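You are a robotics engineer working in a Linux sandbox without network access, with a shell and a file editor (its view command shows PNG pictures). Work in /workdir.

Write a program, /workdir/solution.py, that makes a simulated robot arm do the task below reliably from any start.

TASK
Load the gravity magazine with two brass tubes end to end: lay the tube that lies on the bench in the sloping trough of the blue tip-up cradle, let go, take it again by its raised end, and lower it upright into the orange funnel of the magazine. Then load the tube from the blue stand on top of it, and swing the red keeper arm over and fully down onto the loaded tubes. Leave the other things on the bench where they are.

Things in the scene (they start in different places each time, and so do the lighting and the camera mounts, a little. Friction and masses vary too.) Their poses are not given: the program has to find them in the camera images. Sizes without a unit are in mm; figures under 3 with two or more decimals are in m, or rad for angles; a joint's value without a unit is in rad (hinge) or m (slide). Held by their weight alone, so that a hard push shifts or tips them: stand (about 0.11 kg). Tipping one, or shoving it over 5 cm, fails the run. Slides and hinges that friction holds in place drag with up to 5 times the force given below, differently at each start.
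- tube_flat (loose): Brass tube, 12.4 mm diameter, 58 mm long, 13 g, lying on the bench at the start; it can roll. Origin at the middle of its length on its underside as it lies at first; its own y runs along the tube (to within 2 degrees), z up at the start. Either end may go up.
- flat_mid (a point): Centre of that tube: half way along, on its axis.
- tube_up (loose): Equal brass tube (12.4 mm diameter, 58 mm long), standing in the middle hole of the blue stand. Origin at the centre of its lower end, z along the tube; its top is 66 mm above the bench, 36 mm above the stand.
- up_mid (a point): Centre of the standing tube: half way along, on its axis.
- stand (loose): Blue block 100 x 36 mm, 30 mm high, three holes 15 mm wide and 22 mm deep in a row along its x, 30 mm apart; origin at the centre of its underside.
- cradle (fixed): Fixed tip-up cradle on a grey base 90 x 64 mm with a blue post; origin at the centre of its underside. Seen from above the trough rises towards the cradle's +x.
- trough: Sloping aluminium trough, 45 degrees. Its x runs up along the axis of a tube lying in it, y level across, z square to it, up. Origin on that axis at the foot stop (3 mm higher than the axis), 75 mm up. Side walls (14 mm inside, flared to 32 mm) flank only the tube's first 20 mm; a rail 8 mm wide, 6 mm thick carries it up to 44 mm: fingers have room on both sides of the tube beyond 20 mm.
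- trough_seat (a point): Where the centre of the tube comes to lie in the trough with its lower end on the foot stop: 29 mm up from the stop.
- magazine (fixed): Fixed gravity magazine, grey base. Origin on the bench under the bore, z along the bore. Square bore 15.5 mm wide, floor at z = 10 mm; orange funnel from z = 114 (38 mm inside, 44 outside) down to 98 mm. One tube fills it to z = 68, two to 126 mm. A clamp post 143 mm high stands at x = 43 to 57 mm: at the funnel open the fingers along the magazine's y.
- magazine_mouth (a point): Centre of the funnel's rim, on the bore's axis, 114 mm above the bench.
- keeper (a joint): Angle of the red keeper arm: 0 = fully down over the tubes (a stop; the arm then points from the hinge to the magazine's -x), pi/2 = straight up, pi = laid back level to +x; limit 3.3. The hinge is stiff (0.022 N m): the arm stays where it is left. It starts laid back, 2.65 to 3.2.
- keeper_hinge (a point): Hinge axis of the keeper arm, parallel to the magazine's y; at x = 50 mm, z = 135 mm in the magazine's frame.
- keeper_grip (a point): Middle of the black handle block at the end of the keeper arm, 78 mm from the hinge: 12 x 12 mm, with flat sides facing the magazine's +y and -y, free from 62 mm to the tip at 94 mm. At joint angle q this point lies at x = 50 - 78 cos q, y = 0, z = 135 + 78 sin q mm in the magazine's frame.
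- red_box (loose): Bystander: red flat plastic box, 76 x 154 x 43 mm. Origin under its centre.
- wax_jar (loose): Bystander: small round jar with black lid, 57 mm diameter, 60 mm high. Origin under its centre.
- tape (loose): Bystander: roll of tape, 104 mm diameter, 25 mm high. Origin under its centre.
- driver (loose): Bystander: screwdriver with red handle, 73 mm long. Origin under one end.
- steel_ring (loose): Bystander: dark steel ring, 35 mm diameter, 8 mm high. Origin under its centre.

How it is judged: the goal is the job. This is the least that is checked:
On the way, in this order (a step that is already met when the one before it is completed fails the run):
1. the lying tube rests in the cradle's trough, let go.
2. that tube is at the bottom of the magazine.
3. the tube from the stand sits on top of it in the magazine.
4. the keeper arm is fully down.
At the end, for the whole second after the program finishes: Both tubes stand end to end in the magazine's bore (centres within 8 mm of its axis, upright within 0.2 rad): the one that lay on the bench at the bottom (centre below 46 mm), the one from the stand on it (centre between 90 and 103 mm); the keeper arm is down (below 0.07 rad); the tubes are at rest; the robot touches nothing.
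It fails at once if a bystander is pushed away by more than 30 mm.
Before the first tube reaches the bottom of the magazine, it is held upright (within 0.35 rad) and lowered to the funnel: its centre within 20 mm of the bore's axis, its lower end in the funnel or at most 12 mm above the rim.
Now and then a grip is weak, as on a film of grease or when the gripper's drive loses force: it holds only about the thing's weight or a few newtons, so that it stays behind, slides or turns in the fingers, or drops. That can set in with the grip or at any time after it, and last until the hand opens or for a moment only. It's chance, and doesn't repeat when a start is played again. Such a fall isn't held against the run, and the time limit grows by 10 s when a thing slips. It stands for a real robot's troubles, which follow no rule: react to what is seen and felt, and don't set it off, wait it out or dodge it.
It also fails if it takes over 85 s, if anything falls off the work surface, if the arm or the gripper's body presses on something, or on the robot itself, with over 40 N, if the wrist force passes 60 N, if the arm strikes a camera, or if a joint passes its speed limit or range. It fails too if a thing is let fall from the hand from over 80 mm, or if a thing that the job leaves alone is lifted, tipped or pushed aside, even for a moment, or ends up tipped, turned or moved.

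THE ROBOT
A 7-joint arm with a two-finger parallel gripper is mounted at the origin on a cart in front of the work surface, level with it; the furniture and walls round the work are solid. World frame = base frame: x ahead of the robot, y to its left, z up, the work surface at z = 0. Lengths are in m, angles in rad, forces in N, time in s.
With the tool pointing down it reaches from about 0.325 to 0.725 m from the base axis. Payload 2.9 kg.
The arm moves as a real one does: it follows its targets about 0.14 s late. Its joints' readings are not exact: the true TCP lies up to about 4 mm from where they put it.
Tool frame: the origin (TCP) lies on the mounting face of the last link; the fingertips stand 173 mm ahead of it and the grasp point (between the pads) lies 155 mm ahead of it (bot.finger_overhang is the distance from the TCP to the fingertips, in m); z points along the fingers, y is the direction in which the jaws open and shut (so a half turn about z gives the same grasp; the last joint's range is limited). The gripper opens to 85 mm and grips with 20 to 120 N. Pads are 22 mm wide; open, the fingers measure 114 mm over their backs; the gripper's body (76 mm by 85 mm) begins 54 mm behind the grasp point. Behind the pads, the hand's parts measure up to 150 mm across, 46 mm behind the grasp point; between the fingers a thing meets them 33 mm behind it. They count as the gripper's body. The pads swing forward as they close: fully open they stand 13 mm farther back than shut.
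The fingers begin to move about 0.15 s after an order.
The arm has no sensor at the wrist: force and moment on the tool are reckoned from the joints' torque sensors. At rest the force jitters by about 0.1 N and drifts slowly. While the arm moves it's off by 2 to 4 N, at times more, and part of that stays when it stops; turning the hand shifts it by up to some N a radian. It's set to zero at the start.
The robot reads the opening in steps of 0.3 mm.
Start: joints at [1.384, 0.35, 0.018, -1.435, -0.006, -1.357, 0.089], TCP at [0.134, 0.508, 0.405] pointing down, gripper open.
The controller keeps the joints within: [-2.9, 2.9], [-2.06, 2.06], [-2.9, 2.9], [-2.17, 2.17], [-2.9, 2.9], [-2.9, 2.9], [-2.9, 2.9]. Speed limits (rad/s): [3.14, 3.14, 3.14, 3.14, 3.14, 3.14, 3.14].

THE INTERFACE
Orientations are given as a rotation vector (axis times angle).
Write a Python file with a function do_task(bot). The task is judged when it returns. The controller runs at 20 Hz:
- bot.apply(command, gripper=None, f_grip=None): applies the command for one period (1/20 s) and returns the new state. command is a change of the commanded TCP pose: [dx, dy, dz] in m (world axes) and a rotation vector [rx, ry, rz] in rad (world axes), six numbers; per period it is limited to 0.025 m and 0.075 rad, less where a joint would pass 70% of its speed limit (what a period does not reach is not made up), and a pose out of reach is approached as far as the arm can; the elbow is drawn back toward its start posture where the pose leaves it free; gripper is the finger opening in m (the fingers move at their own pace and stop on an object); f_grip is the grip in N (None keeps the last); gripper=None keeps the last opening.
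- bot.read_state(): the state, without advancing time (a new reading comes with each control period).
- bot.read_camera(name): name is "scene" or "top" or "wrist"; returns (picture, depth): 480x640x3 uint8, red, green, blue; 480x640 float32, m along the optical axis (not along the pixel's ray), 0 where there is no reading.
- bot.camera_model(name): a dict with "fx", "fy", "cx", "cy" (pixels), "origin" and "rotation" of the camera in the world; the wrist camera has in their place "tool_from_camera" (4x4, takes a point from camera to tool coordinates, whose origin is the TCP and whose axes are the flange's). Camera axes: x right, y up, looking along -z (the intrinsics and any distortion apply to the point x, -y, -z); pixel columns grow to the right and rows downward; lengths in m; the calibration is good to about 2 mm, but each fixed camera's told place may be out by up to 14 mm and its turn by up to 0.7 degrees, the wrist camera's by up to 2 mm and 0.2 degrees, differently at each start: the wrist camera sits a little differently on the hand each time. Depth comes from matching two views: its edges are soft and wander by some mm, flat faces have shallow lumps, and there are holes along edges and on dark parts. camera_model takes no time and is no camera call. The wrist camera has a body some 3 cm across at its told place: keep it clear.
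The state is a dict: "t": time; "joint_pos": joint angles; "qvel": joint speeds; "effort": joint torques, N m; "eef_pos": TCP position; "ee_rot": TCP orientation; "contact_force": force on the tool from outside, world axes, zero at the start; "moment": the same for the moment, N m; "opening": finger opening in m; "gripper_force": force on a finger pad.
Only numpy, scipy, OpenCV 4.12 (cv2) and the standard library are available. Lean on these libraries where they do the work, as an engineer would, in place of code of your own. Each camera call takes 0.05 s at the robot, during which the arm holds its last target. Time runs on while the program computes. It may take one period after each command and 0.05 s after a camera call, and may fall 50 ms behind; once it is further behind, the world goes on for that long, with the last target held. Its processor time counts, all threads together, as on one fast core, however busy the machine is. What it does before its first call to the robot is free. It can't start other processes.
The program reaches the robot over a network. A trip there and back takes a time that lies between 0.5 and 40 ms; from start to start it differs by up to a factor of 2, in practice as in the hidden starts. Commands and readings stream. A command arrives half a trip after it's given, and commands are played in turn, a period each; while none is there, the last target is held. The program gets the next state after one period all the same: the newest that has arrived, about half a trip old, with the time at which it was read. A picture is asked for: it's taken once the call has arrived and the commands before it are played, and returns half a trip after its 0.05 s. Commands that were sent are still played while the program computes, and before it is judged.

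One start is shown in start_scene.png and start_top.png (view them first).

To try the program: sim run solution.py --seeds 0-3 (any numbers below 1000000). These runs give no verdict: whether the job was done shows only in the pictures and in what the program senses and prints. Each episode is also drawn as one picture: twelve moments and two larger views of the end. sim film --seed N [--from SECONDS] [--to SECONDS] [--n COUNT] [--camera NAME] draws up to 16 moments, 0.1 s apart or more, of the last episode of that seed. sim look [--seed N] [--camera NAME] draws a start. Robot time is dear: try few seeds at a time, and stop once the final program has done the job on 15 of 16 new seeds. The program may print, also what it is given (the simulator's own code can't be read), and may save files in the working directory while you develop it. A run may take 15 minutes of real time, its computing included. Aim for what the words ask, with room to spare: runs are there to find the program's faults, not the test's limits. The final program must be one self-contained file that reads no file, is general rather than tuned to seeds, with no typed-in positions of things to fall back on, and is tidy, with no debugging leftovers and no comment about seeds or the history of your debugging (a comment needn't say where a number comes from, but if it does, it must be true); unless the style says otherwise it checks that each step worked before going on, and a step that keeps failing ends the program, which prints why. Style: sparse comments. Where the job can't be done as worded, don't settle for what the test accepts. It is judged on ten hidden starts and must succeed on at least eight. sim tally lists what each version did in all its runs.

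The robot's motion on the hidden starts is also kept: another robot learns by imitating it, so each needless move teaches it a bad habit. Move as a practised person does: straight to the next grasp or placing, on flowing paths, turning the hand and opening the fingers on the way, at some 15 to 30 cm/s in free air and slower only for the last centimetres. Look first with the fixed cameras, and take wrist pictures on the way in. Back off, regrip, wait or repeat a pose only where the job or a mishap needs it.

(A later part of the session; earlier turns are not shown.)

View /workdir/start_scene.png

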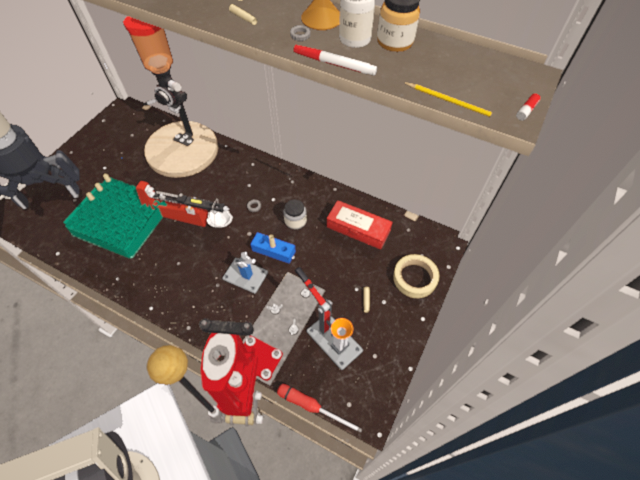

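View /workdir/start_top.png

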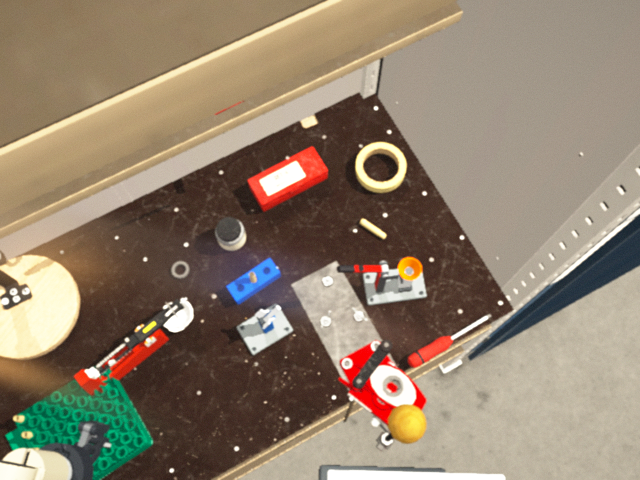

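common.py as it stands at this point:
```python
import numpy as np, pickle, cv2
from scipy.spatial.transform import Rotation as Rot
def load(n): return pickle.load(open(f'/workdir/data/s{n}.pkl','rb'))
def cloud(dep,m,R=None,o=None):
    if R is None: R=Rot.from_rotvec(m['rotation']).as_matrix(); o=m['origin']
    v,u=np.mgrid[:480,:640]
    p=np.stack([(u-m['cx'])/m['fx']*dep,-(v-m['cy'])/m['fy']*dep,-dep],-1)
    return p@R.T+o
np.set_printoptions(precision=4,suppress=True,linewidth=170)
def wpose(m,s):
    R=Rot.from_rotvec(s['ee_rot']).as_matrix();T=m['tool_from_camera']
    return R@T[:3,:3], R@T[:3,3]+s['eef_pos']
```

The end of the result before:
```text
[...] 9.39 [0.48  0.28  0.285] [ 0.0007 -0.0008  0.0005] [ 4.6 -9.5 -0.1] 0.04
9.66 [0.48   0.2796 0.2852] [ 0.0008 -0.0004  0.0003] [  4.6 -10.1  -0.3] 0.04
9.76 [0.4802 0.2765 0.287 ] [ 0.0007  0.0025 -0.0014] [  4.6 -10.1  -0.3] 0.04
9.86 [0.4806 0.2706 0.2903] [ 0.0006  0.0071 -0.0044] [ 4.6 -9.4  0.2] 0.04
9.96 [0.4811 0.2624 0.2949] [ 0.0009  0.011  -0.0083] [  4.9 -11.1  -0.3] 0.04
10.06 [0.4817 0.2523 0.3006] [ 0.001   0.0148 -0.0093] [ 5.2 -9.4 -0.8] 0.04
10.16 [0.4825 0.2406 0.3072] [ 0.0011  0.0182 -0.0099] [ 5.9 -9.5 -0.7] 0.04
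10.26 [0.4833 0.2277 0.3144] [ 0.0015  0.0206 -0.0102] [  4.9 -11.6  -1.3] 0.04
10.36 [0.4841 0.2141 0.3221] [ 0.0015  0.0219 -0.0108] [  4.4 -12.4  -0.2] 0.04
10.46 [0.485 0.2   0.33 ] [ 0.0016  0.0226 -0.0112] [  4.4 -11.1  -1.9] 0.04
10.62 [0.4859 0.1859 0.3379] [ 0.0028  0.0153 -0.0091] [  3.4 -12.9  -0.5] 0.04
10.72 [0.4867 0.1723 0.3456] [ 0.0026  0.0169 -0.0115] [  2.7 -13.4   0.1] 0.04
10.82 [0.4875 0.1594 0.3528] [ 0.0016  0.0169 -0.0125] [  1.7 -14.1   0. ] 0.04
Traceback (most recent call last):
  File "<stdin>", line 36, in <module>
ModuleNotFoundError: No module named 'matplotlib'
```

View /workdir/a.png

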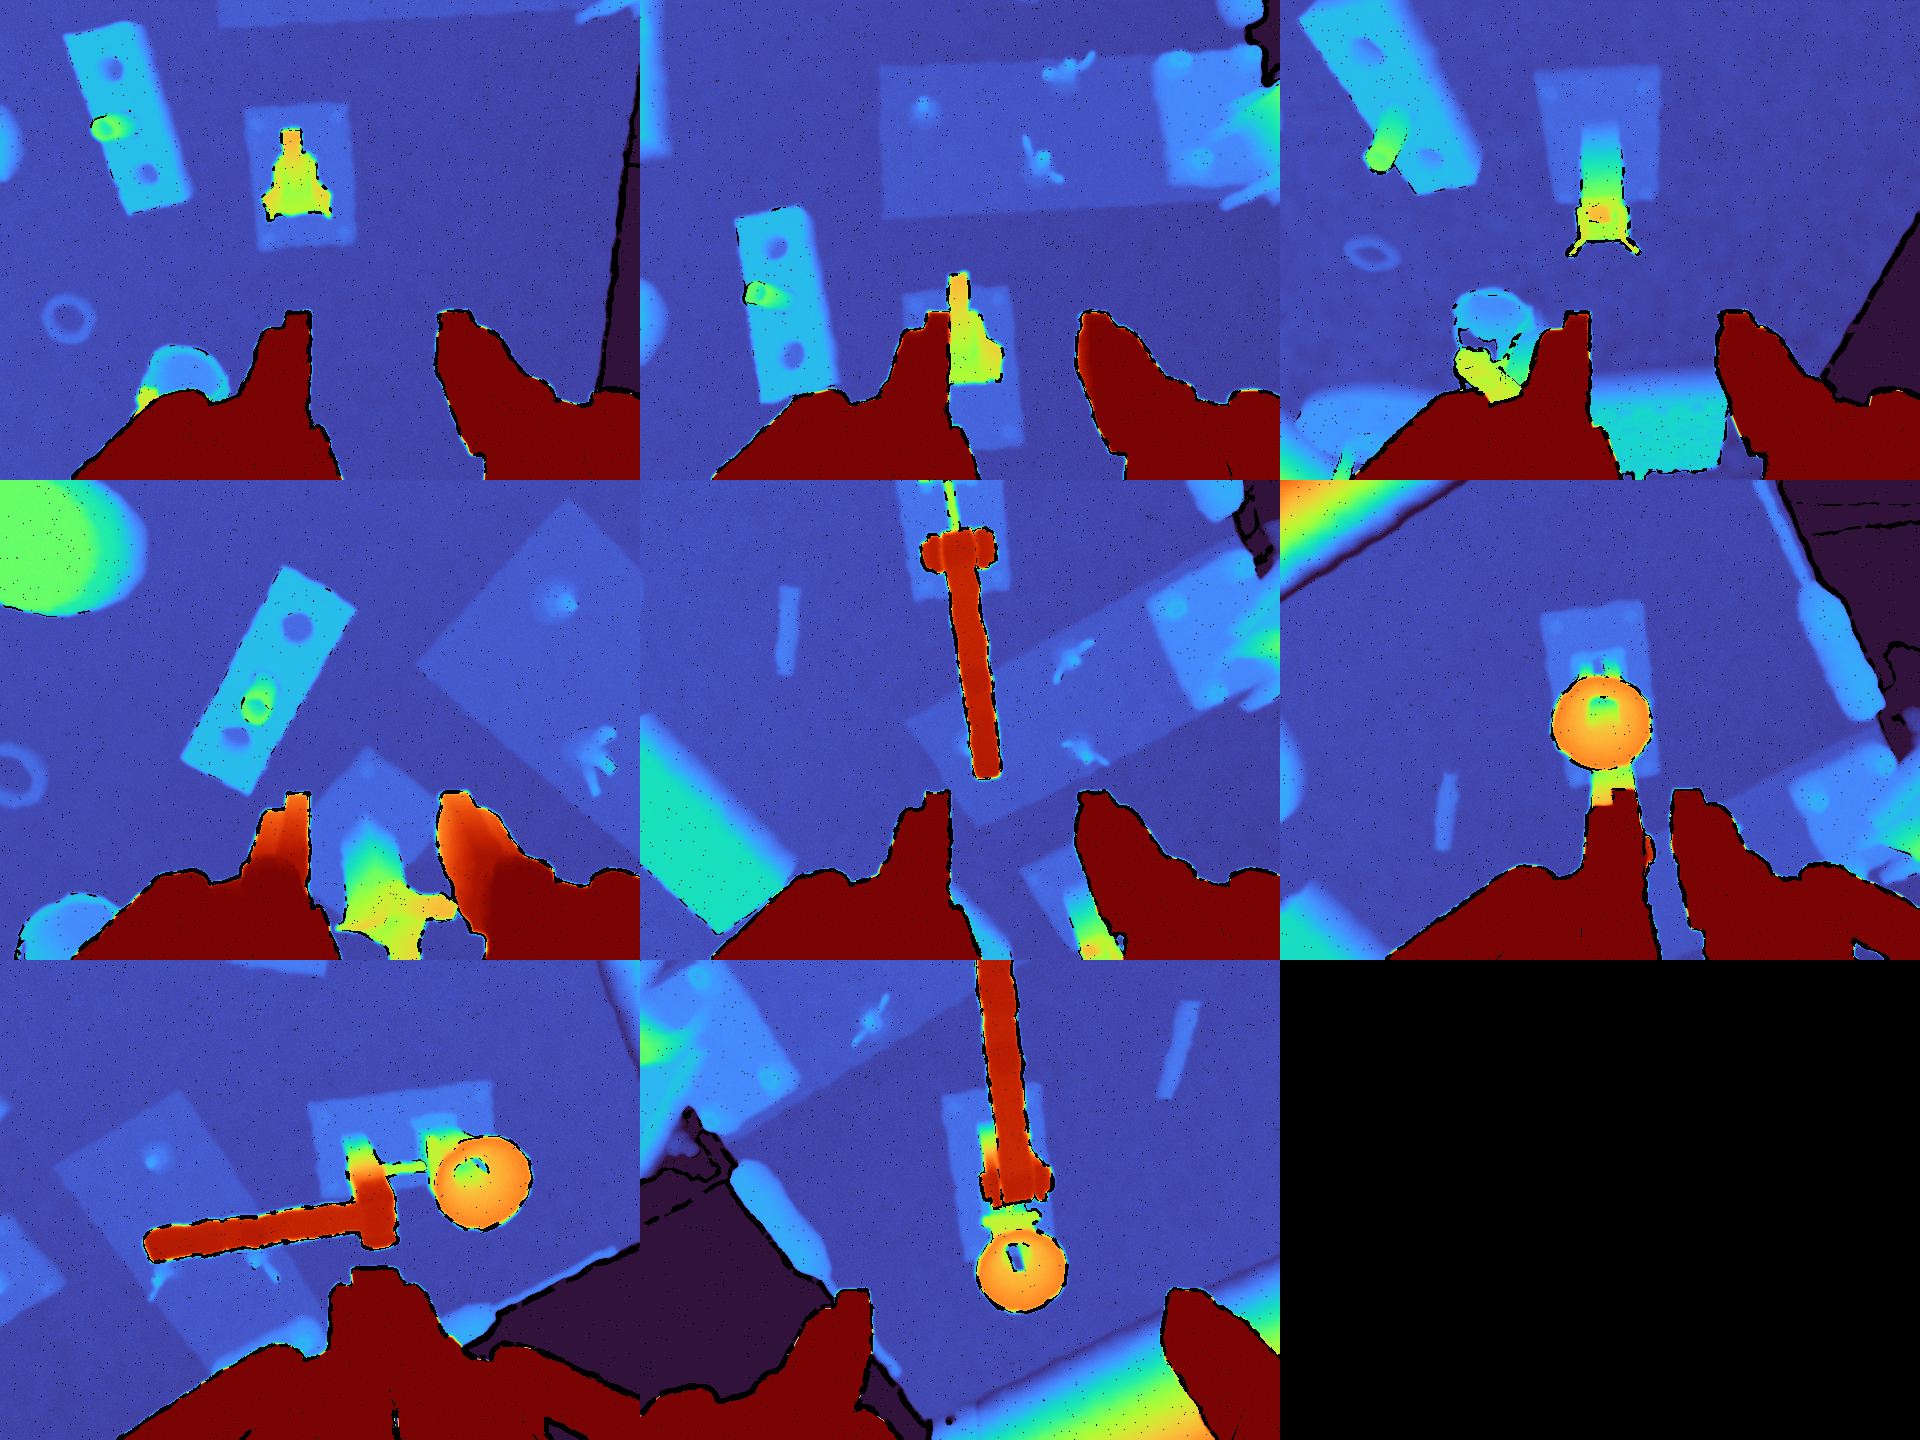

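```bash
cd /workdir; python3 - <<'E'
from common import *
from scipy.optimize import least_squares
log,pics=pickle.load(open('data/ex1.pkl','rb'))
Q=np.array([l[2]['joint_pos'] for l in log]);P=np.array([l[2]['eef_pos'] for l in log]);RR=Rot.from_rotvec([l[2]['ee_rot'] for l in log])
import itertools
def fk(x,sg,Q):
    R=Rot.identity(len(Q));p=np.zeros((len(Q),3));pts=[]
    x=x.reshape(-1,3)
    for i in range(7):
        R=R*Rot.from_euler('zy'[i%2],sg[i]*Q[:,i]);p=p+R.apply(x[i]);pts.append(p)
    return p,R,pts
b=[]
for sg in itertools.product([1,-1],repeat=7):
    R=fk(np.zeros(21),sg,Q[::5])[1];D=R.inv()*RR[::5]
    b.append(((D*D.mean().inv()).magnitude().max(),sg,D.mean().as_rotvec()))
b.sort(key=lambda b:b[0]);print(b[:2]);sg=b[0][1]
r=least_squares(lambda x:np.r_[(fk(x,sg,Q)[0]-P).ravel(),1e-3*x],np.zeros(21));print(r.cost,r.x.reshape(-1,3))
# timing
sift=cv2.SIFT_create(3000)
W=[p for p in pics if p[1]=='wrist']
def feats(p):
    k,d=sift.detectAndCompute(cv2.cvtColor(p[2][0],cv2.COLOR_RGB2GRAY),None)
    uv=np.array([q.pt for q in k]);dep=p[2][1][uv[:,1].round().astype(int),uv[:,0].round().astype(int)];m=p[3]
    ok=dep>.2
    C=np.c_[(uv[:,0]-m['cx'])/m['fx']*dep,-(uv[:,1]-m['cy'])/m['fy']*dep,-dep]
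    return C[ok],d[ok]
F=[feats(p) for p in W]
def wp(C,p,s):
    R,o=wpose(p[3],s);return C@R.T+o
for i,p in enumerate(W):
    j=min([j for j in range(i+1,len(W)) if W[j][0]=='still'],default=None)
    if j is None: continue
    M=[a for a,b in cv2.BFMatcher().knnMatch(F[i][1],F[j][1],k=2) if a.distance<.7*b.distance]
    A=F[i][0][[m.queryIdx for m in M]];B=wp(F[j][0][[m.trainIdx for m in M]],W[j],W[j][5])
    print(p[0],len(M),'a',np.median(wp(A,p,p[4])-B,0)*1e3,'b',np.median(wp(A,p,p[5])-B,0)*1e3,round(p[5]['t']-p[4]['t'],3))
E
```

```text
[(np.float64(1.0829466235867569e-15), (1, 1, 1, -1, 1, -1, 1), array([ 0.    , -0.    ,  3.1416])), (np.float64(0.26017458178734854), (1, 1, 1, 1, -1, -1, -1), array([-3.135 ,  0.0029, -0.018 ]))]
1.1542799540145672e-07 [[-0.      0.0328  0.2278]
 [ 0.      0.0328  0.2119]
 [ 0.     -0.0285  0.2119]
 [-0.     -0.0285  0.1927]
 [ 0.     -0.0263  0.1927]
 [-0.     -0.0263  0.0697]
 [-0.      0.      0.0697]]
still 55 a [ 0.0472 -0.7363  0.8117] b [-0.2648 -1.0764  0.8858] 0.067
mov 85 a [-0.8064  0.8039  0.841 ] b [ 5.2591 -8.0873 -0.4316] 0.058
still 18 a [0.2168 1.6068 0.8714] b [0.509  1.3347 0.5966] 0.058
mov 36 a [0.5305 0.1545 0.1197] b [-2.3224  5.2127  1.7062] 0.058
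still 34 a [ 0.12   -0.2056  0.1947] b [-0.0542  0.3487  0.279 ] 0.058
mov 49 a [-0.7018 -0.3963  1.1307] b [-0.1445  0.6909 -3.6058] 0.067
mov 106 a [-0.3931 -0.0327  0.5383] b [ 3.2732  0.7607 -1.9548] 0.058
still 29 a [-16.2817  39.2152   0.234 ] b [-16.1649  39.076    0.3407] 0.058
mov 55 a [-1.0231  1.419  -0.6042] b [-0.6243 -9.7482  4.4693] 0.067
mov 108 a [-1.0238  0.9997 -0.6937] b [ 1.2101 -7.6575  2.9269] 0.058
still 82 a [0.3656 0.6068 0.6885] b [0.9012 0.849  1.1649] 0.067
mov 78 a [0.3834 2.0247 0.8693] b [  1.6588 -10.3078  -0.9226] 0.058
mov 167 a [0.1042 1.3994 0.5972] b [ 1.3787 -6.7432 -0.0358] 0.058
still 43 a [-0.002   0.6735 -0.4769] b [-0.126   0.4619 -0.8026] 0.058
still 63 a [-0.8183  0.8609 -0.1481] b [-0.1718  1.2077  0.4522] 0.058
```

```bash
cd /workdir; python3 - <<'E'
from common import *
# HSV samples and finger crops
rows=[]
for i in range(12):
    d=load(i);im=d['wrist'][0][0]
    rows.append(np.hstack([im[310:440,140:250],im[310:440,510:640]])[...,::-1])
cv2.imwrite('a.png',cv2.resize(np.vstack([np.hstack(rows[i*4:i*4+4]) for i in range(3)]),None,fx=2,fy=2))
for i in range(12):
    d=load(i);(im,dep),m=d['wrist'];T=m['tool_from_camera']
    W=cloud(dep,m,T[:3,:3],T[:3,3]);ok=(dep>0)&(dep<.2)
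    ok=cv2.erode(ok.astype(np.uint8),np.ones((5,5)))>0
    P=W[ok];P=P[(P[:,2]>.135)&(P[:,2]<.165)]
    r=[]
    R=P[(P[:,1]>.03)&(P[:,1]<.047)&(abs(P[:,0])<.007)];L=P[(P[:,1]<-.03)&(P[:,1]>-.047)&(abs(P[:,0])<.007)]
    S=P[(abs(abs(P[:,1])-.046)<.002)&(P[:,0]>.007)]
    print(i,T[:3,3]*1e3,len(L),len(R),np.round([np.median(L[:,1])*1e3,np.median(R[:,1])*1e3,np.median(S[:,0])*1e3,np.percentile(W[ok][:,2],99.8)*1e3],2),d['state']['opening'],m['fx'])
for i in range(12):
  for c in ['top','scene']:
    d=load(i);(im,dep),m=d[c];W=cloud(dep,m)[::4,::4].reshape(-1,3)
    k=(abs(W[:,2])<.04)&(W[:,0]>.2)&(W[:,0]<.8)&(W[:,1]>-.1)&(W[:,1]<.6);P=W[k]
    A=np.c_[P[:,:2]-[.5,.15],np.ones(len(P))];w=np.ones(len(P),bool)
    for t in (.02,.01,.006,.004,.004):
        x=np.linalg.lstsq(A[w],P[w,2],rcond=None)[0];w=abs(A@x-P[:,2])<t
    print(i,c,np.degrees(x[:2]),x[2]*1e3,end=' | ')
  print()
E
```

View /workdir/a.png

```text
0 [ 75.6204 -16.0456  30.8583] 719 1884 [-42.39  43.     9.99 157.47] 0.085484 507.4906624552698
1 [ 75.6205 -16.0457  30.857 ] 815 1842 [-44.44  41.11  10.1  157.72] 0.085484 507.4906624552698
2 [ 75.619  -16.046   30.8556] 856 1947 [-42.96  42.6    9.64 158.04] 0.085484 507.4906624552698
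3 [ 75.6199 -16.0458  30.8575] 766 1885 [-43.15  42.45  11.23 157.24] 0.085484 507.4906624552698
4 [ 75.6211 -16.0456  30.857 ] 843 2002 [-43.27  42.25  11.37 159.68] 0.085484 507.4906624552698
5 [ 75.6189 -16.046   30.8564] 768 1944 [-42.58  42.61  12.59 158.28] 0.085484 507.4906624552698
6 [ 75.6204 -16.0457  30.8572] 697 1816 [-42.32  42.92  10.94 156.62] 0.085484 507.4906624552698
7 [ 75.6212 -16.0457  30.8561] 822 1846 [-43.69  41.98  10.97 157.66] 0.085484 507.4906624552698
8 [ 75.6189 -16.0461  30.8554] 810 1783 [-43.78  41.38  10.89 156.5 ] 0.085484 507.4906624552698
9 [ 75.6198 -16.0459  30.8564] 660 1926 [-42.28  43.13  10.94 157.41] 0.085484 507.4906624552698
10 [ 75.6203 -16.0457  30.8576] 758 1816 [-44.23  40.95   9.81 158.29] 0.085484 507.4906624552698
11 [ 75.6198 -16.046   30.8548] 759 1977 [-42.64  42.68   9.62 157.51] 0.085484 507.4906624552698
0 top [-0.3574  0.0022] -1.8082040611888097 | 0 scene [-0.4293  0.4975] 14.684856137623898 | 
1 top [-0.2998  0.3416] -9.325066231798536 | 1 scene [0.0788 0.3587] -0.19297176118530637 | 
2 top [0.1414 0.1219] 10.112082413680817 | 2 scene [-0.0052  0.5316] -6.506413593105239 | 
3 top [-0.3145 -0.5392] 4.8735970540456535 | 3 scene [ 0.276  -0.2986] -7.512738229124754 | 
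4 top [-0.3122 -0.0107] -12.949614547369064 | 4 scene [-0.4105 -0.1285] 4.238763910597375 | 
5 top [-0.1651 -0.1496] -16.83139877436826 | 5 scene [-0.2129 -0.3077] -2.3378880416638848 | 
6 top [ 0.1302 -0.4699] 1.8900085949487355 | 6 scene [0.2108 0.0494] 7.980357090817569 | 
7 top [ 0.5408 -0.1719] 0.23632102850884118 | 7 scene [-0.3241  0.2178] -1.3880179606689054 | 
8 top [-0.0061 -0.1523] 7.892627942895298 | 8 scene [ 0.4375 -0.4671] -3.3438331575913023 | 
9 top [ 0.1258 -0.052 ] -0.982377201839327 | 9 scene [0.2104 0.4872] 5.666431683299773 | 
10 top [-0.1606  0.4682] -1.772957968462667 | 10 scene [0.2249 0.3124] 6.0912120534663465 | 
11 top [-0.5039 -0.0263] -1.523182907116038 | 11 scene [-0.3111 -0.2414] -6.37627867228587 |
```

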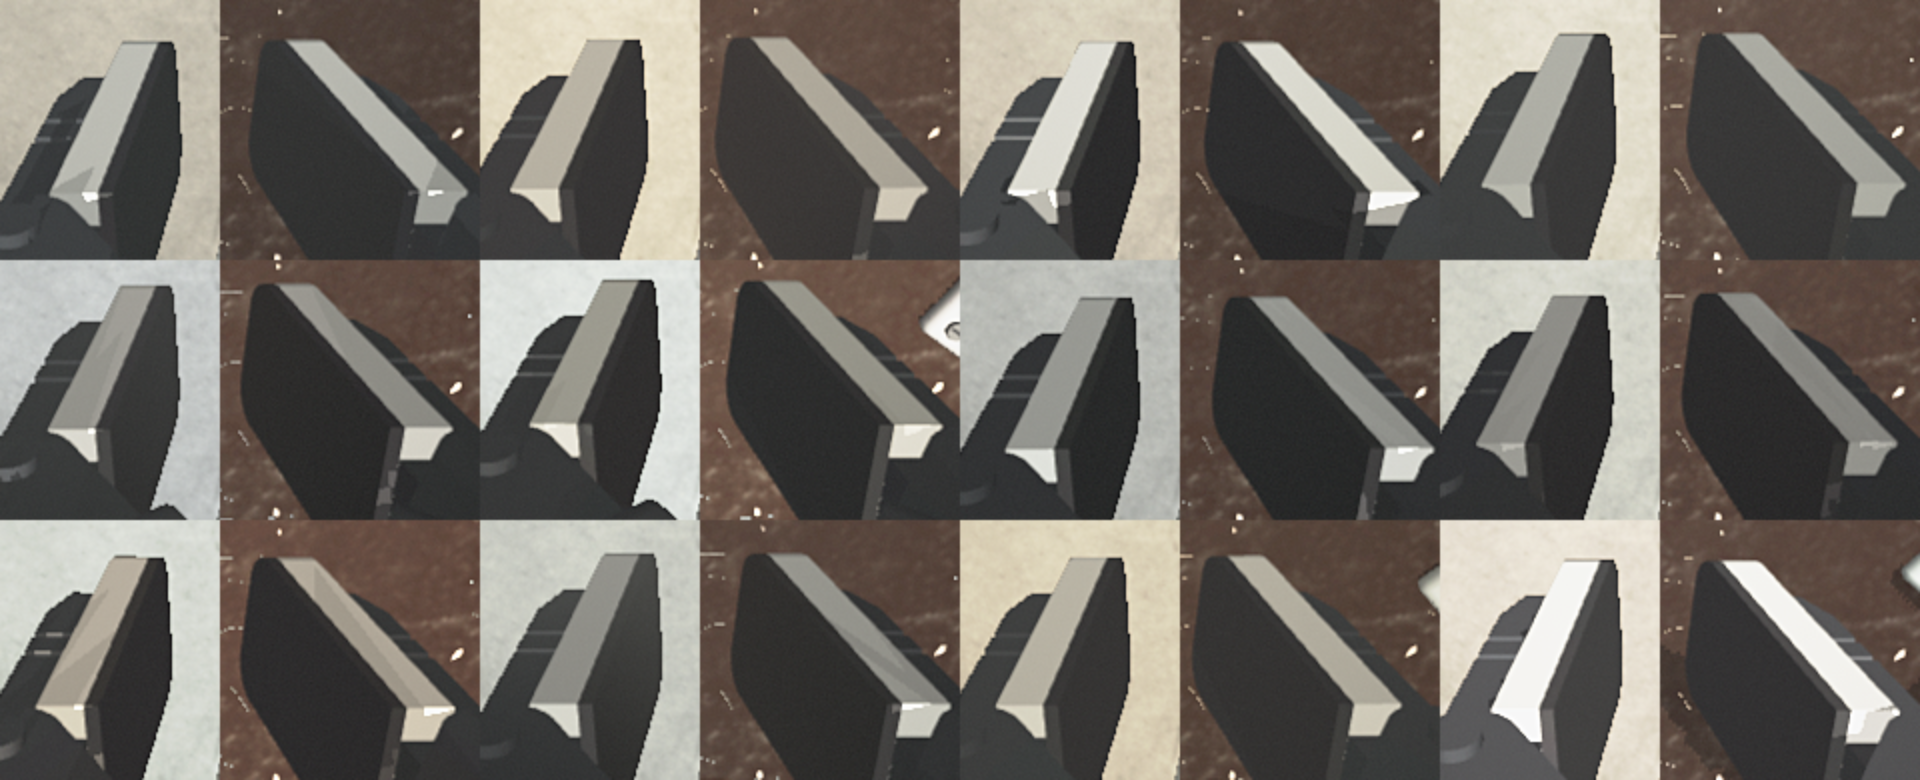

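```bash
cd /workdir; cat > per.py <<'E'
import cv2
import numpy as np
from scipy.spatial.transform import Rotation
class View:
    def __init__(self, shot, model, rot, origin):
        self.rgb, self.depth = shot
        self.hsv = cv2.cvtColor(self.rgb, cv2.COLOR_RGB2HSV)
        self.k = [model[n] for n in ("fx", "fy", "cx", "cy")]
        self.place(rot, origin)
    def place(self, rot, origin):
        fx, fy, cx, cy = self.k
        self.rot, self.origin = rot, origin
        u = ((np.arange(640) - cx) / fx).astype(np.float32)
        v = ((cy - np.arange(480)) / fy).astype(np.float32)
        d=self.depth
        self.pts = cv2.transform(cv2.merge([u*d, v[:,None]*d, -d]), np.c_[rot, origin])
        self.pts[d<=0]=np.nan
        self.z=self.pts[...,2]
    def level(self):
        p = self.pts[::6, ::6].reshape(-1, 3)
        p = p[(abs(p[:, 2]) < .035)&(np.hypot(p[:,0],p[:,1])>.3)]
        a = np.c_[p[:, :2] - self.origin[:2], np.ones(len(p))]
        keep = np.ones(len(p), bool)
        for tol in (.015, .008, .005, .004):
            c = np.linalg.lstsq(a[keep], p[keep, 2], rcond=None)[0]
            keep = abs(a @ c - p[:, 2]) < tol
        self.place(Rotation.from_rotvec([-c[1], c[0], 0]).as_matrix() @ self.rot, self.origin - [0, 0, c[2]])
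    def on_plane(self,u,v,z):
        fx, fy, cx, cy = self.k
        r=np.stack([(u-cx)/fx,(cy-v)/fy,-np.ones(np.shape(u))],-1)@self.rot.T
        return self.origin+r*((z-self.origin[2])/r[...,2])[...,None]
def blobs(mask,n=6):
    c,l,st,_=cv2.connectedComponentsWithStats(mask.astype(np.uint8))
    for i in np.argsort(-st[:,4]):
        if i and st[i,4]>=n:
            x,y,w,h=st[i,:4];v,u=np.nonzero(l[y:y+h,x:x+w]==i);yield u+x,v+y
E
python3 - <<'E'
from common import *
from per import *
import time
outs=[]
for i in range(12):
  d=load(i)
  for c in ['top','scene']:
    sh,m=d[c];t=time.time();V=View(sh,m,Rot.from_rotvec(m['rotation']).as_matrix(),m['origin']);V.level();t=time.time()-t
    H,S,Vv=cv2.split(V.hsv);z=cv2.medianBlur(np.nan_to_num(V.z,nan=-1),3)
    o=(H>7)&(H<26)&(S>130)&(z>.085)&(z<.135)
    u,v=next(blobs(o));f=V.on_plane(u,v,.112);fc=(f.max(0)+f.min(0))/2
    r=((H<6)|(H>172))&(S>120)&(z>.125)&(z<.19)&(np.linalg.norm(V.pts[...,:2]-fc[:2],axis=2)<.14)
    k=np.nanmedian(V.pts[r],0)-fc
    b=(H>95)&(H<120)&(S>110)&(z>.015)&(z<.04)&(Vv>60)
    u,v=next(blobs(b));s=V.on_plane(u,v,.027).mean(0)
    b2=(H>95)&(H<125)&(S>80)&(z>.04)&(z<.09)&(np.linalg.norm(V.pts[...,:2]-s[:2],axis=2)>.05)
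    u,v=next(blobs(b2,2),(np.array([0]),np.array([0])));cr=np.nanmean(V.pts[v,u],0)
    y=(H>12)&(H<36)&(S>35)&(Vv>110)&(z<.018)&(z>-.01)
    T=[]
    for u,v in blobs(y,30):
        p=V.on_plane(u,v,.0062)[:,:2];ce=p.mean(0);w,e=np.linalg.eigh(np.cov(p.T));L=np.sqrt(12*w)
        if .04<L[1]<.075 and L[0]<.02:T.append((ce.round(3),(L*1e3).round(),round(np.degrees(np.arctan2(e[1,1],e[0,1]))%180)))
    print(i,c[0],'%.3f'%t,'F',fc[:2].round(3),round(np.degrees(np.arctan2(k[1],k[0]))),r.sum(),'S',s[:2].round(3),'C',cr.round(3),len(u),'T',*T)
    if c=='top':
        im=V.rgb[...,::-1].copy();im[y]=(255,0,255);outs.append(im[100:400,180:520])
cv2.imwrite('a.png',np.vstack([np.hstack(outs[i*4:i*4+4]) for i in range(3)]))
E
```

View /workdir/a.png

```text
0 t 0.011 F [ 0.526 -0.012] 94 53 S [0.53  0.305] C [ 0.502 -0.271  0.067] 49 T (array([0.66 , 0.606]), array([11., 58.]), 119) (array([0.937, 0.089]), array([18., 49.]), 102)
0 s 0.005 F [ 0.509 -0.019] 96 74 S [0.51  0.294] C [0.411 0.271 0.054] 35 T (array([0.617, 0.079]), array([15., 62.]), 80) (array([0.456, 0.847]), array([11., 54.]), 168)
1 t 0.006 F [0.506 0.029] 120 95 S [0.482 0.314] C [ 0.513 -0.328  0.064] 30 T (array([0.581, 0.088]), array([15., 61.]), 57) (array([0.449, 0.815]), array([16., 43.]), 9) (array([0.587, 0.38 ]), array([18., 53.]), 105) (array([0.614, 0.658]), array([ 6., 54.]), 119)
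1 s 0.006 F [0.51  0.016] 117 110 S [0.485 0.298] C [0.39  0.285 0.056] 30 T (array([0.587, 0.078]), array([14., 68.]), 56) (array([ 0.661, -0.087]), array([ 5., 64.]), 27)
2 t 0.005 F [ 0.498 -0.01 ] 97 60 S [0.509 0.295] C [ 0.507 -0.313  0.068] 31 T (array([0.628, 0.094]), array([15., 60.]), 45) (array([0.425, 0.432]), array([17., 56.]), 163) (array([ 0.444, -0.116]), array([ 6., 69.]), 119)
2 s 0.005 F [ 0.49  -0.002] 99 100 S [0.494 0.303] C [ 0.504 -0.243  0.065] 97 T (array([0.618, 0.103]), array([13., 62.]), 46)
3 t 0.005 F [ 0.495 -0.008] 110 95 S [0.494 0.298] C [ 0.499 -0.27   0.064] 30 T (array([0.598, 0.096]), array([20., 65.]), 60) (array([ 0.678, -0.075]), array([10., 51.]), 27) (array([ 0.721, -0.05 ]), array([ 8., 46.]), 34) (array([ 0.49 , -0.183]), array([14., 51.]), 26) (array([0.82 , 0.007]), array([12., 44.]), 29)
3 s 0.004 F [ 0.484 -0.003] 109 121 S [0.482 0.299] C [0.385 0.283 0.055] 35 T (array([0.587, 0.104]), array([14., 63.]), 61) (array([0.724, 0.114]), array([13., 70.]), 27)
4 t 0.005 F [0.521 0.003] 96 76 S [0.491 0.318] C [ 0.507 -0.33   0.063] 32 T (array([0.784, 0.35 ]), array([ 6., 49.]), 120) (array([0.578, 0.35 ]), array([10., 41.]), 139) (array([0.773, 0.081]), array([ 8., 53.]), 158)
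4 s 0.006 F [0.524 0.005] 101 92 S [0.492 0.31 ] C [0.38  0.294 0.052] 30 T (array([0.62 , 0.115]), array([16., 62.]), 108) (array([0.777, 0.06 ]), array([13., 60.]), 116)
5 t 0.006 F [0.499 0.012] 107 99 S [0.498 0.31 ] C [ 0.501 -0.316  0.064] 34 T (array([0.579, 0.369]), array([16., 50.]), 118)
5 s 0.004 F [0.506 0.02 ] 110 126 S [0.496 0.311] C [0.372 0.298 0.056] 35 T (array([0.615, 0.102]), array([17., 67.]), 51)
6 t 0.004 F [0.516 0.02 ] 93 91 S [0.502 0.319] C [0.397 0.281 0.045] 30 T (array([0.595, 0.088]), array([20., 67.]), 147) (array([0.742, 0.433]), array([13., 67.]), 120) (array([0.915, 0.114]), array([17., 62.]), 97) (array([0.567, 0.393]), array([15., 47.]), 98) (array([0.801, 0.331]), array([ 9., 51.]), 121) (array([0.777, 0.369]), array([ 8., 41.]), 122) (array([0.575, 0.01 ]), array([12., 43.]), 95)
6 s 0.005 F [0.524 0.019] 98 114 S [0.503 0.313] C [0.403 0.279 0.054] 54 T (array([0.598, 0.088]), array([16., 59.]), 147) (array([0.578, 0.381]), array([20., 53.]), 137)
7 t 0.005 F [0.503 0.023] 98 105 S [0.485 0.3  ] C [ 0.523 -0.351  0.067] 32 T (array([0.618, 0.106]), array([19., 64.]), 164) (array([0.553, 0.365]), array([18., 50.]), 114) (array([0.345, 0.567]), array([ 3., 43.]), 133)
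7 s 0.006 F [0.508 0.022] 102 109 S [0.493 0.292] C [0.409 0.26  0.051] 38 T (array([0.053, 0.036]), array([20., 48.]), 122) (array([0.622, 0.105]), array([17., 61.]), 165)
8 t 0.005 F [0.498 0.019] 115 47 S [0.496 0.283] C [ 0.508 -0.328  0.07 ] 30 T (array([0.586, 0.085]), array([19., 65.]), 114) (array([0.491, 0.007]), array([19., 66.]), 110) (array([0.355, 0.563]), array([ 3., 50.]), 133)
8 s 0.004 F [0.507 0.027] 116 89 S [0.502 0.291] C [0.391 0.276 0.054] 34 T (array([0.595, 0.095]), array([17., 62.]), 113) (array([ 0.475, -0.211]), array([12., 60.]), 112) (array([0.807, 0.342]), array([16., 51.]), 116) (array([0.454, 0.949]), array([12., 55.]), 120) (array([0.343, 0.624]), array([ 7., 59.]), 135)
9 t 0.007 F [0.497 0.026] 104 91 S [0.516 0.31 ] C [ 0.531 -0.343  0.067] 36 T (array([0.593, 0.108]), array([16., 62.]), 109) (array([0.574, 0.352]), array([12., 45.]), 140)
9 s 0.004 F [0.478 0.021] 103 119 S [0.495 0.302] C [ 0.481 -0.292  0.066] 34 T (array([0.574, 0.104]), array([14., 61.]), 109)
10 t 0.006 F [ 0.53  -0.017] 98 72 S [0.517 0.301] C [ 0.547 -0.392  0.066] 33 T (array([0.588, 0.091]), array([15., 57.]), 151) (array([ 0.439, -0.133]), array([10., 66.]), 125) (array([0.411, 0.429]), array([12., 57.]), 136)
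10 s 0.007 F [ 0.526 -0.006] 99 118 S [0.511 0.309] C [0.374 0.291 0.054] 33 T (array([0.589, 0.102]), array([17., 49.]), 151) (array([0.345, 0.046]), array([ 7., 48.]), 28)
11 t 0.008 F [0.501 0.02 ] 102 90 S [0.479 0.285] C [ 0.521 -0.348  0.067] 31 T (array([0.578, 0.061]), array([18., 63.]), 87) (array([0.575, 0.372]), array([16., 48.]), 130) (array([0.481, 0.732]), array([ 5., 44.]), 148)
11 s 0.005 F [0.499 0.019] 105 93 S [0.476 0.28 ] C [0.365 0.299 0.054] 34 T (array([0.578, 0.06 ]), array([15., 61.]), 87)
```

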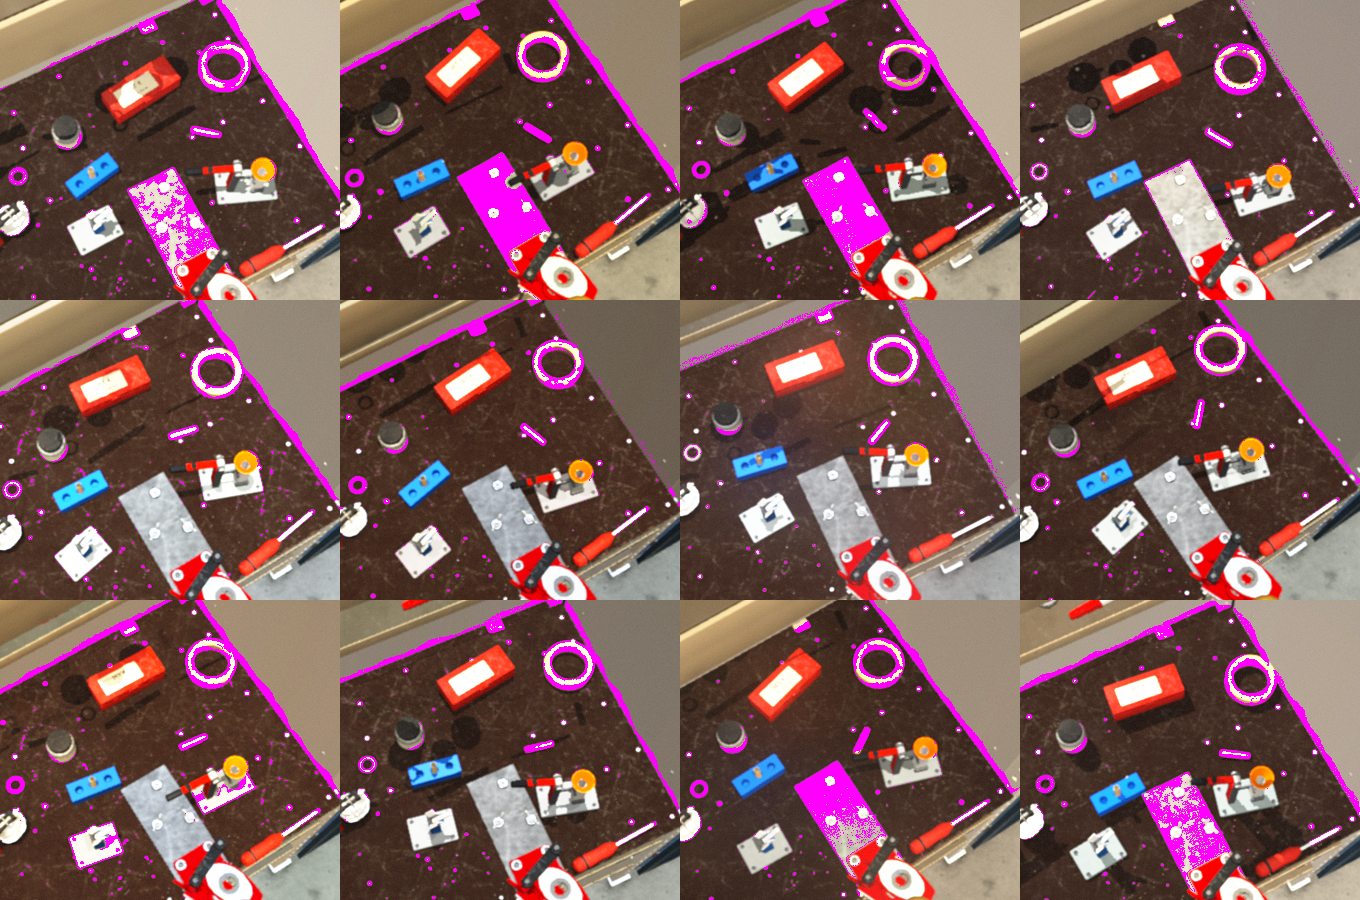

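```bash
cd /workdir; python3 - <<'E'
from common import *
from per import *
log,pics=pickle.load(open('data/ex1.pkl','rb'))
St=[p for p in pics if p[0]=='still']
def V(p):
    v=View(p[2],p[3],*wpose(p[3],p[5]))
    g=cv2.morphologyEx(v.depth,cv2.MORPH_GRADIENT,np.ones((3,3)))
    v.ok=(g<.004)&(v.depth>.15)
    dz=np.nanmedian(v.z[abs(v.z)<.008]);v.place(v.rot,v.origin-[0,0,dz]);return v
Vs=[V(p) for p in St]
v=Vs[0];m=(np.linalg.norm(v.pts[...,:2]-[.405,.28],axis=2)<.075)&(v.z>.003)&(v.z<.012)&(v.hsv[...,2]>95)
u,w=next(blobs(m));print('base z',np.nanmedian(v.z[w,u]))
p=v.on_plane(u,w,.006)[:,:2];r=cv2.minAreaRect((p*1e3).astype(np.float32));print(r)
def draw(c,yaw,views,rad,sc,zmax):
    R=Rot.from_euler('z',yaw,degrees=True)
    P=np.vstack([R.inv().apply(v.pts[v.ok]-[*c,0]) for v in views]);C=np.vstack([v.rgb[v.ok] for v in views])
    k=(abs(P[:,0])<rad)&(abs(P[:,1])<.04)&(P[:,2]>.002)&(P[:,2]<zmax);P=P[k]*1e3;C=C[k]
    W=int(2*rad*1e3*sc);H=int(zmax*1e3*sc)
    ims=[]
    for a,b,c_,w,h,b0 in((0,2,1,W,H,0),(1,2,0,80*sc,H,0),(1,0,2,80*sc,H,-zmax*500)):
        im=np.zeros((h,w,3),np.uint8)
        for t in range(-200,200,10):
            x=int(w/2+t*sc);cv2.line(im,(x,0),(x,h),(0,70,0));cv2.putText(im,str(t),(x,10),0,.35,(0,255,255))
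            y=int(h-(t-b0)*sc);cv2.line(im,(0,y),(w,y),(0,70,0));cv2.putText(im,str(t),(0,y),0,.35,(0,255,255))
        o=np.argsort(P[:,c_]);x=(w/2+P[o,a]*sc).astype(int);y=(h-(P[o,b]-b0)*sc).astype(int);k=(x>=0)&(x<w)&(y>=0)&(y<h)
        im[y[k],x[k]]=np.maximum(C[o][k][:,::-1],70);ims.append(im)
    return np.hstack(ims)
yaw=r[2]-90 if r[1][0]<r[1][1] else r[2]-180
print(yaw)
cv2.imwrite('a.png',draw(np.array(r[0])/1e3,yaw,Vs[:4],.055,7,.12))
v=Vs[5];H,S,_=cv2.split(v.hsv);u,w=next(blobs((H>7)&(H<26)&(S>110)&(v.z>.09)));p=v.on_plane(u,w,.114)[:,:2];c=cv2.minEnclosingCircle((p*1e3).astype(np.float32));print(c)
cv2.imwrite('b.png',draw(np.array(c[0])/1e3+[-.004,.04],96,Vs[4:],.11,5,.17))
for p in pics:
  if p[1] in('top','scene'):
    v=View(p[2],p[3],Rot.from_rotvec(p[3]['rotation']).as_matrix(),p[3]['origin']);v.level()
    g=cv2.morphologyEx(v.depth,cv2.MORPH_GRADIENT,np.ones((3,3)));W=v.pts[(g<.015)&(v.depth>0)]
    t=p[5]['eef_pos'];a=np.arctan2(t[1],t[0]);D=Rot.from_euler('z',-a).apply(W-t)
    k=(abs(D[:,0]-.01)<.06)&(abs(D[:,1]-.04)<.11)&(D[:,2]>.1)&(D[:,2]<.25);print(p[1],t,np.percentile(D[k],[1,99],axis=0).ravel(),np.percentile(D[k&(D[:,0]>-.01)][:,2],95))
for i in range(6):
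    d=load(i);sh,m=d['scene'];v=View(sh,m,Rot.from_rotvec(m['rotation']).as_matrix(),m['origin']);v.level()
    g=cv2.morphologyEx(v.depth,cv2.MORPH_GRADIENT,np.ones((3,3)));W=v.pts[(g<.015)&(v.depth>0)]
    e=W@[.87,.49,0];t=W@[-.49,.87,0]
    k=(W[:,2]>.42)&(W[:,2]<.65)&(t>-.25)&(t<.05)&(e>.55)&(e<.7)
    print(i,np.percentile(e[k],[1,5]),np.percentile(W[k,2],[0,1,5,50]), W[(np.hypot(W[:,0]-.21,W[:,1]-.05)<.04)&(W[:,2]>.3)].mean(0))
E
```

View /workdir/a.png

View /workdir/b.png

```text
base z 0.007930404
((411.7651672363281, 297.5241394042969), (64.45724487304688, 91.71134185791016), 31.080636978149414)
-58.919363021850586
((514.3285522460938, -7.96652889251709), 21.446720123291016)
scene [0.3813 0.3002 0.3553] [-0.0488 -0.0193  0.102   0.0115  0.0908  0.1743] 0.16569666023425253
top [0.3811 0.3    0.3554] [-0.0489 -0.0132  0.1176  0.0285  0.0967  0.1825] 0.17195512178242806
scene [0.456  0.1809 0.3049] [-0.0477 -0.0691  0.1272  0.0373  0.0047  0.1978] 0.18769370081036596
top [0.4561 0.181  0.3049] [-0.0485 -0.0674  0.1599  0.0595  0.0196  0.2136] 0.19558289634296847
scene [0.4809 0.2791 0.2855] [-0.0487 -0.0216  0.1011  0.0083  0.0887  0.1762] 0.1659182220427262
top [0.4809 0.2791 0.2855] [-0.0491 -0.0141  0.1116  0.0217  0.094   0.188 ] 0.16997853888215236
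scene [ 0.501  -0.0002  0.3541] [-0.0489 -0.022   0.1023  0.0163  0.0911  0.1745] 0.16678946363398323
top [ 0.501  -0.0003  0.354 ] [-0.0493 -0.0094  0.1072  0.027   0.1043  0.1823] 0.17119095641348459
0 [0.65   0.6511] [0.4754 0.4781 0.4811 0.4939] [0.2147 0.0316 0.324 ]
1 [0.6548 0.6563] [0.4749 0.4789 0.4817 0.4942] [0.2197 0.0346 0.3244]
2 [0.654  0.6555] [0.4785 0.4824 0.4852 0.4984] [0.2083 0.0447 0.3267]
3 [0.6563 0.6584] [0.4787 0.4816 0.4844 0.4971] [0.2118 0.0464 0.327 ]
4 [0.6523 0.6546] [0.478  0.4816 0.4841 0.4971] [0.2112 0.0418 0.3264]
5 [0.6602 0.6622] [0.4776 0.4816 0.4844 0.4974] [0.2194 0.0414 0.3269]
```

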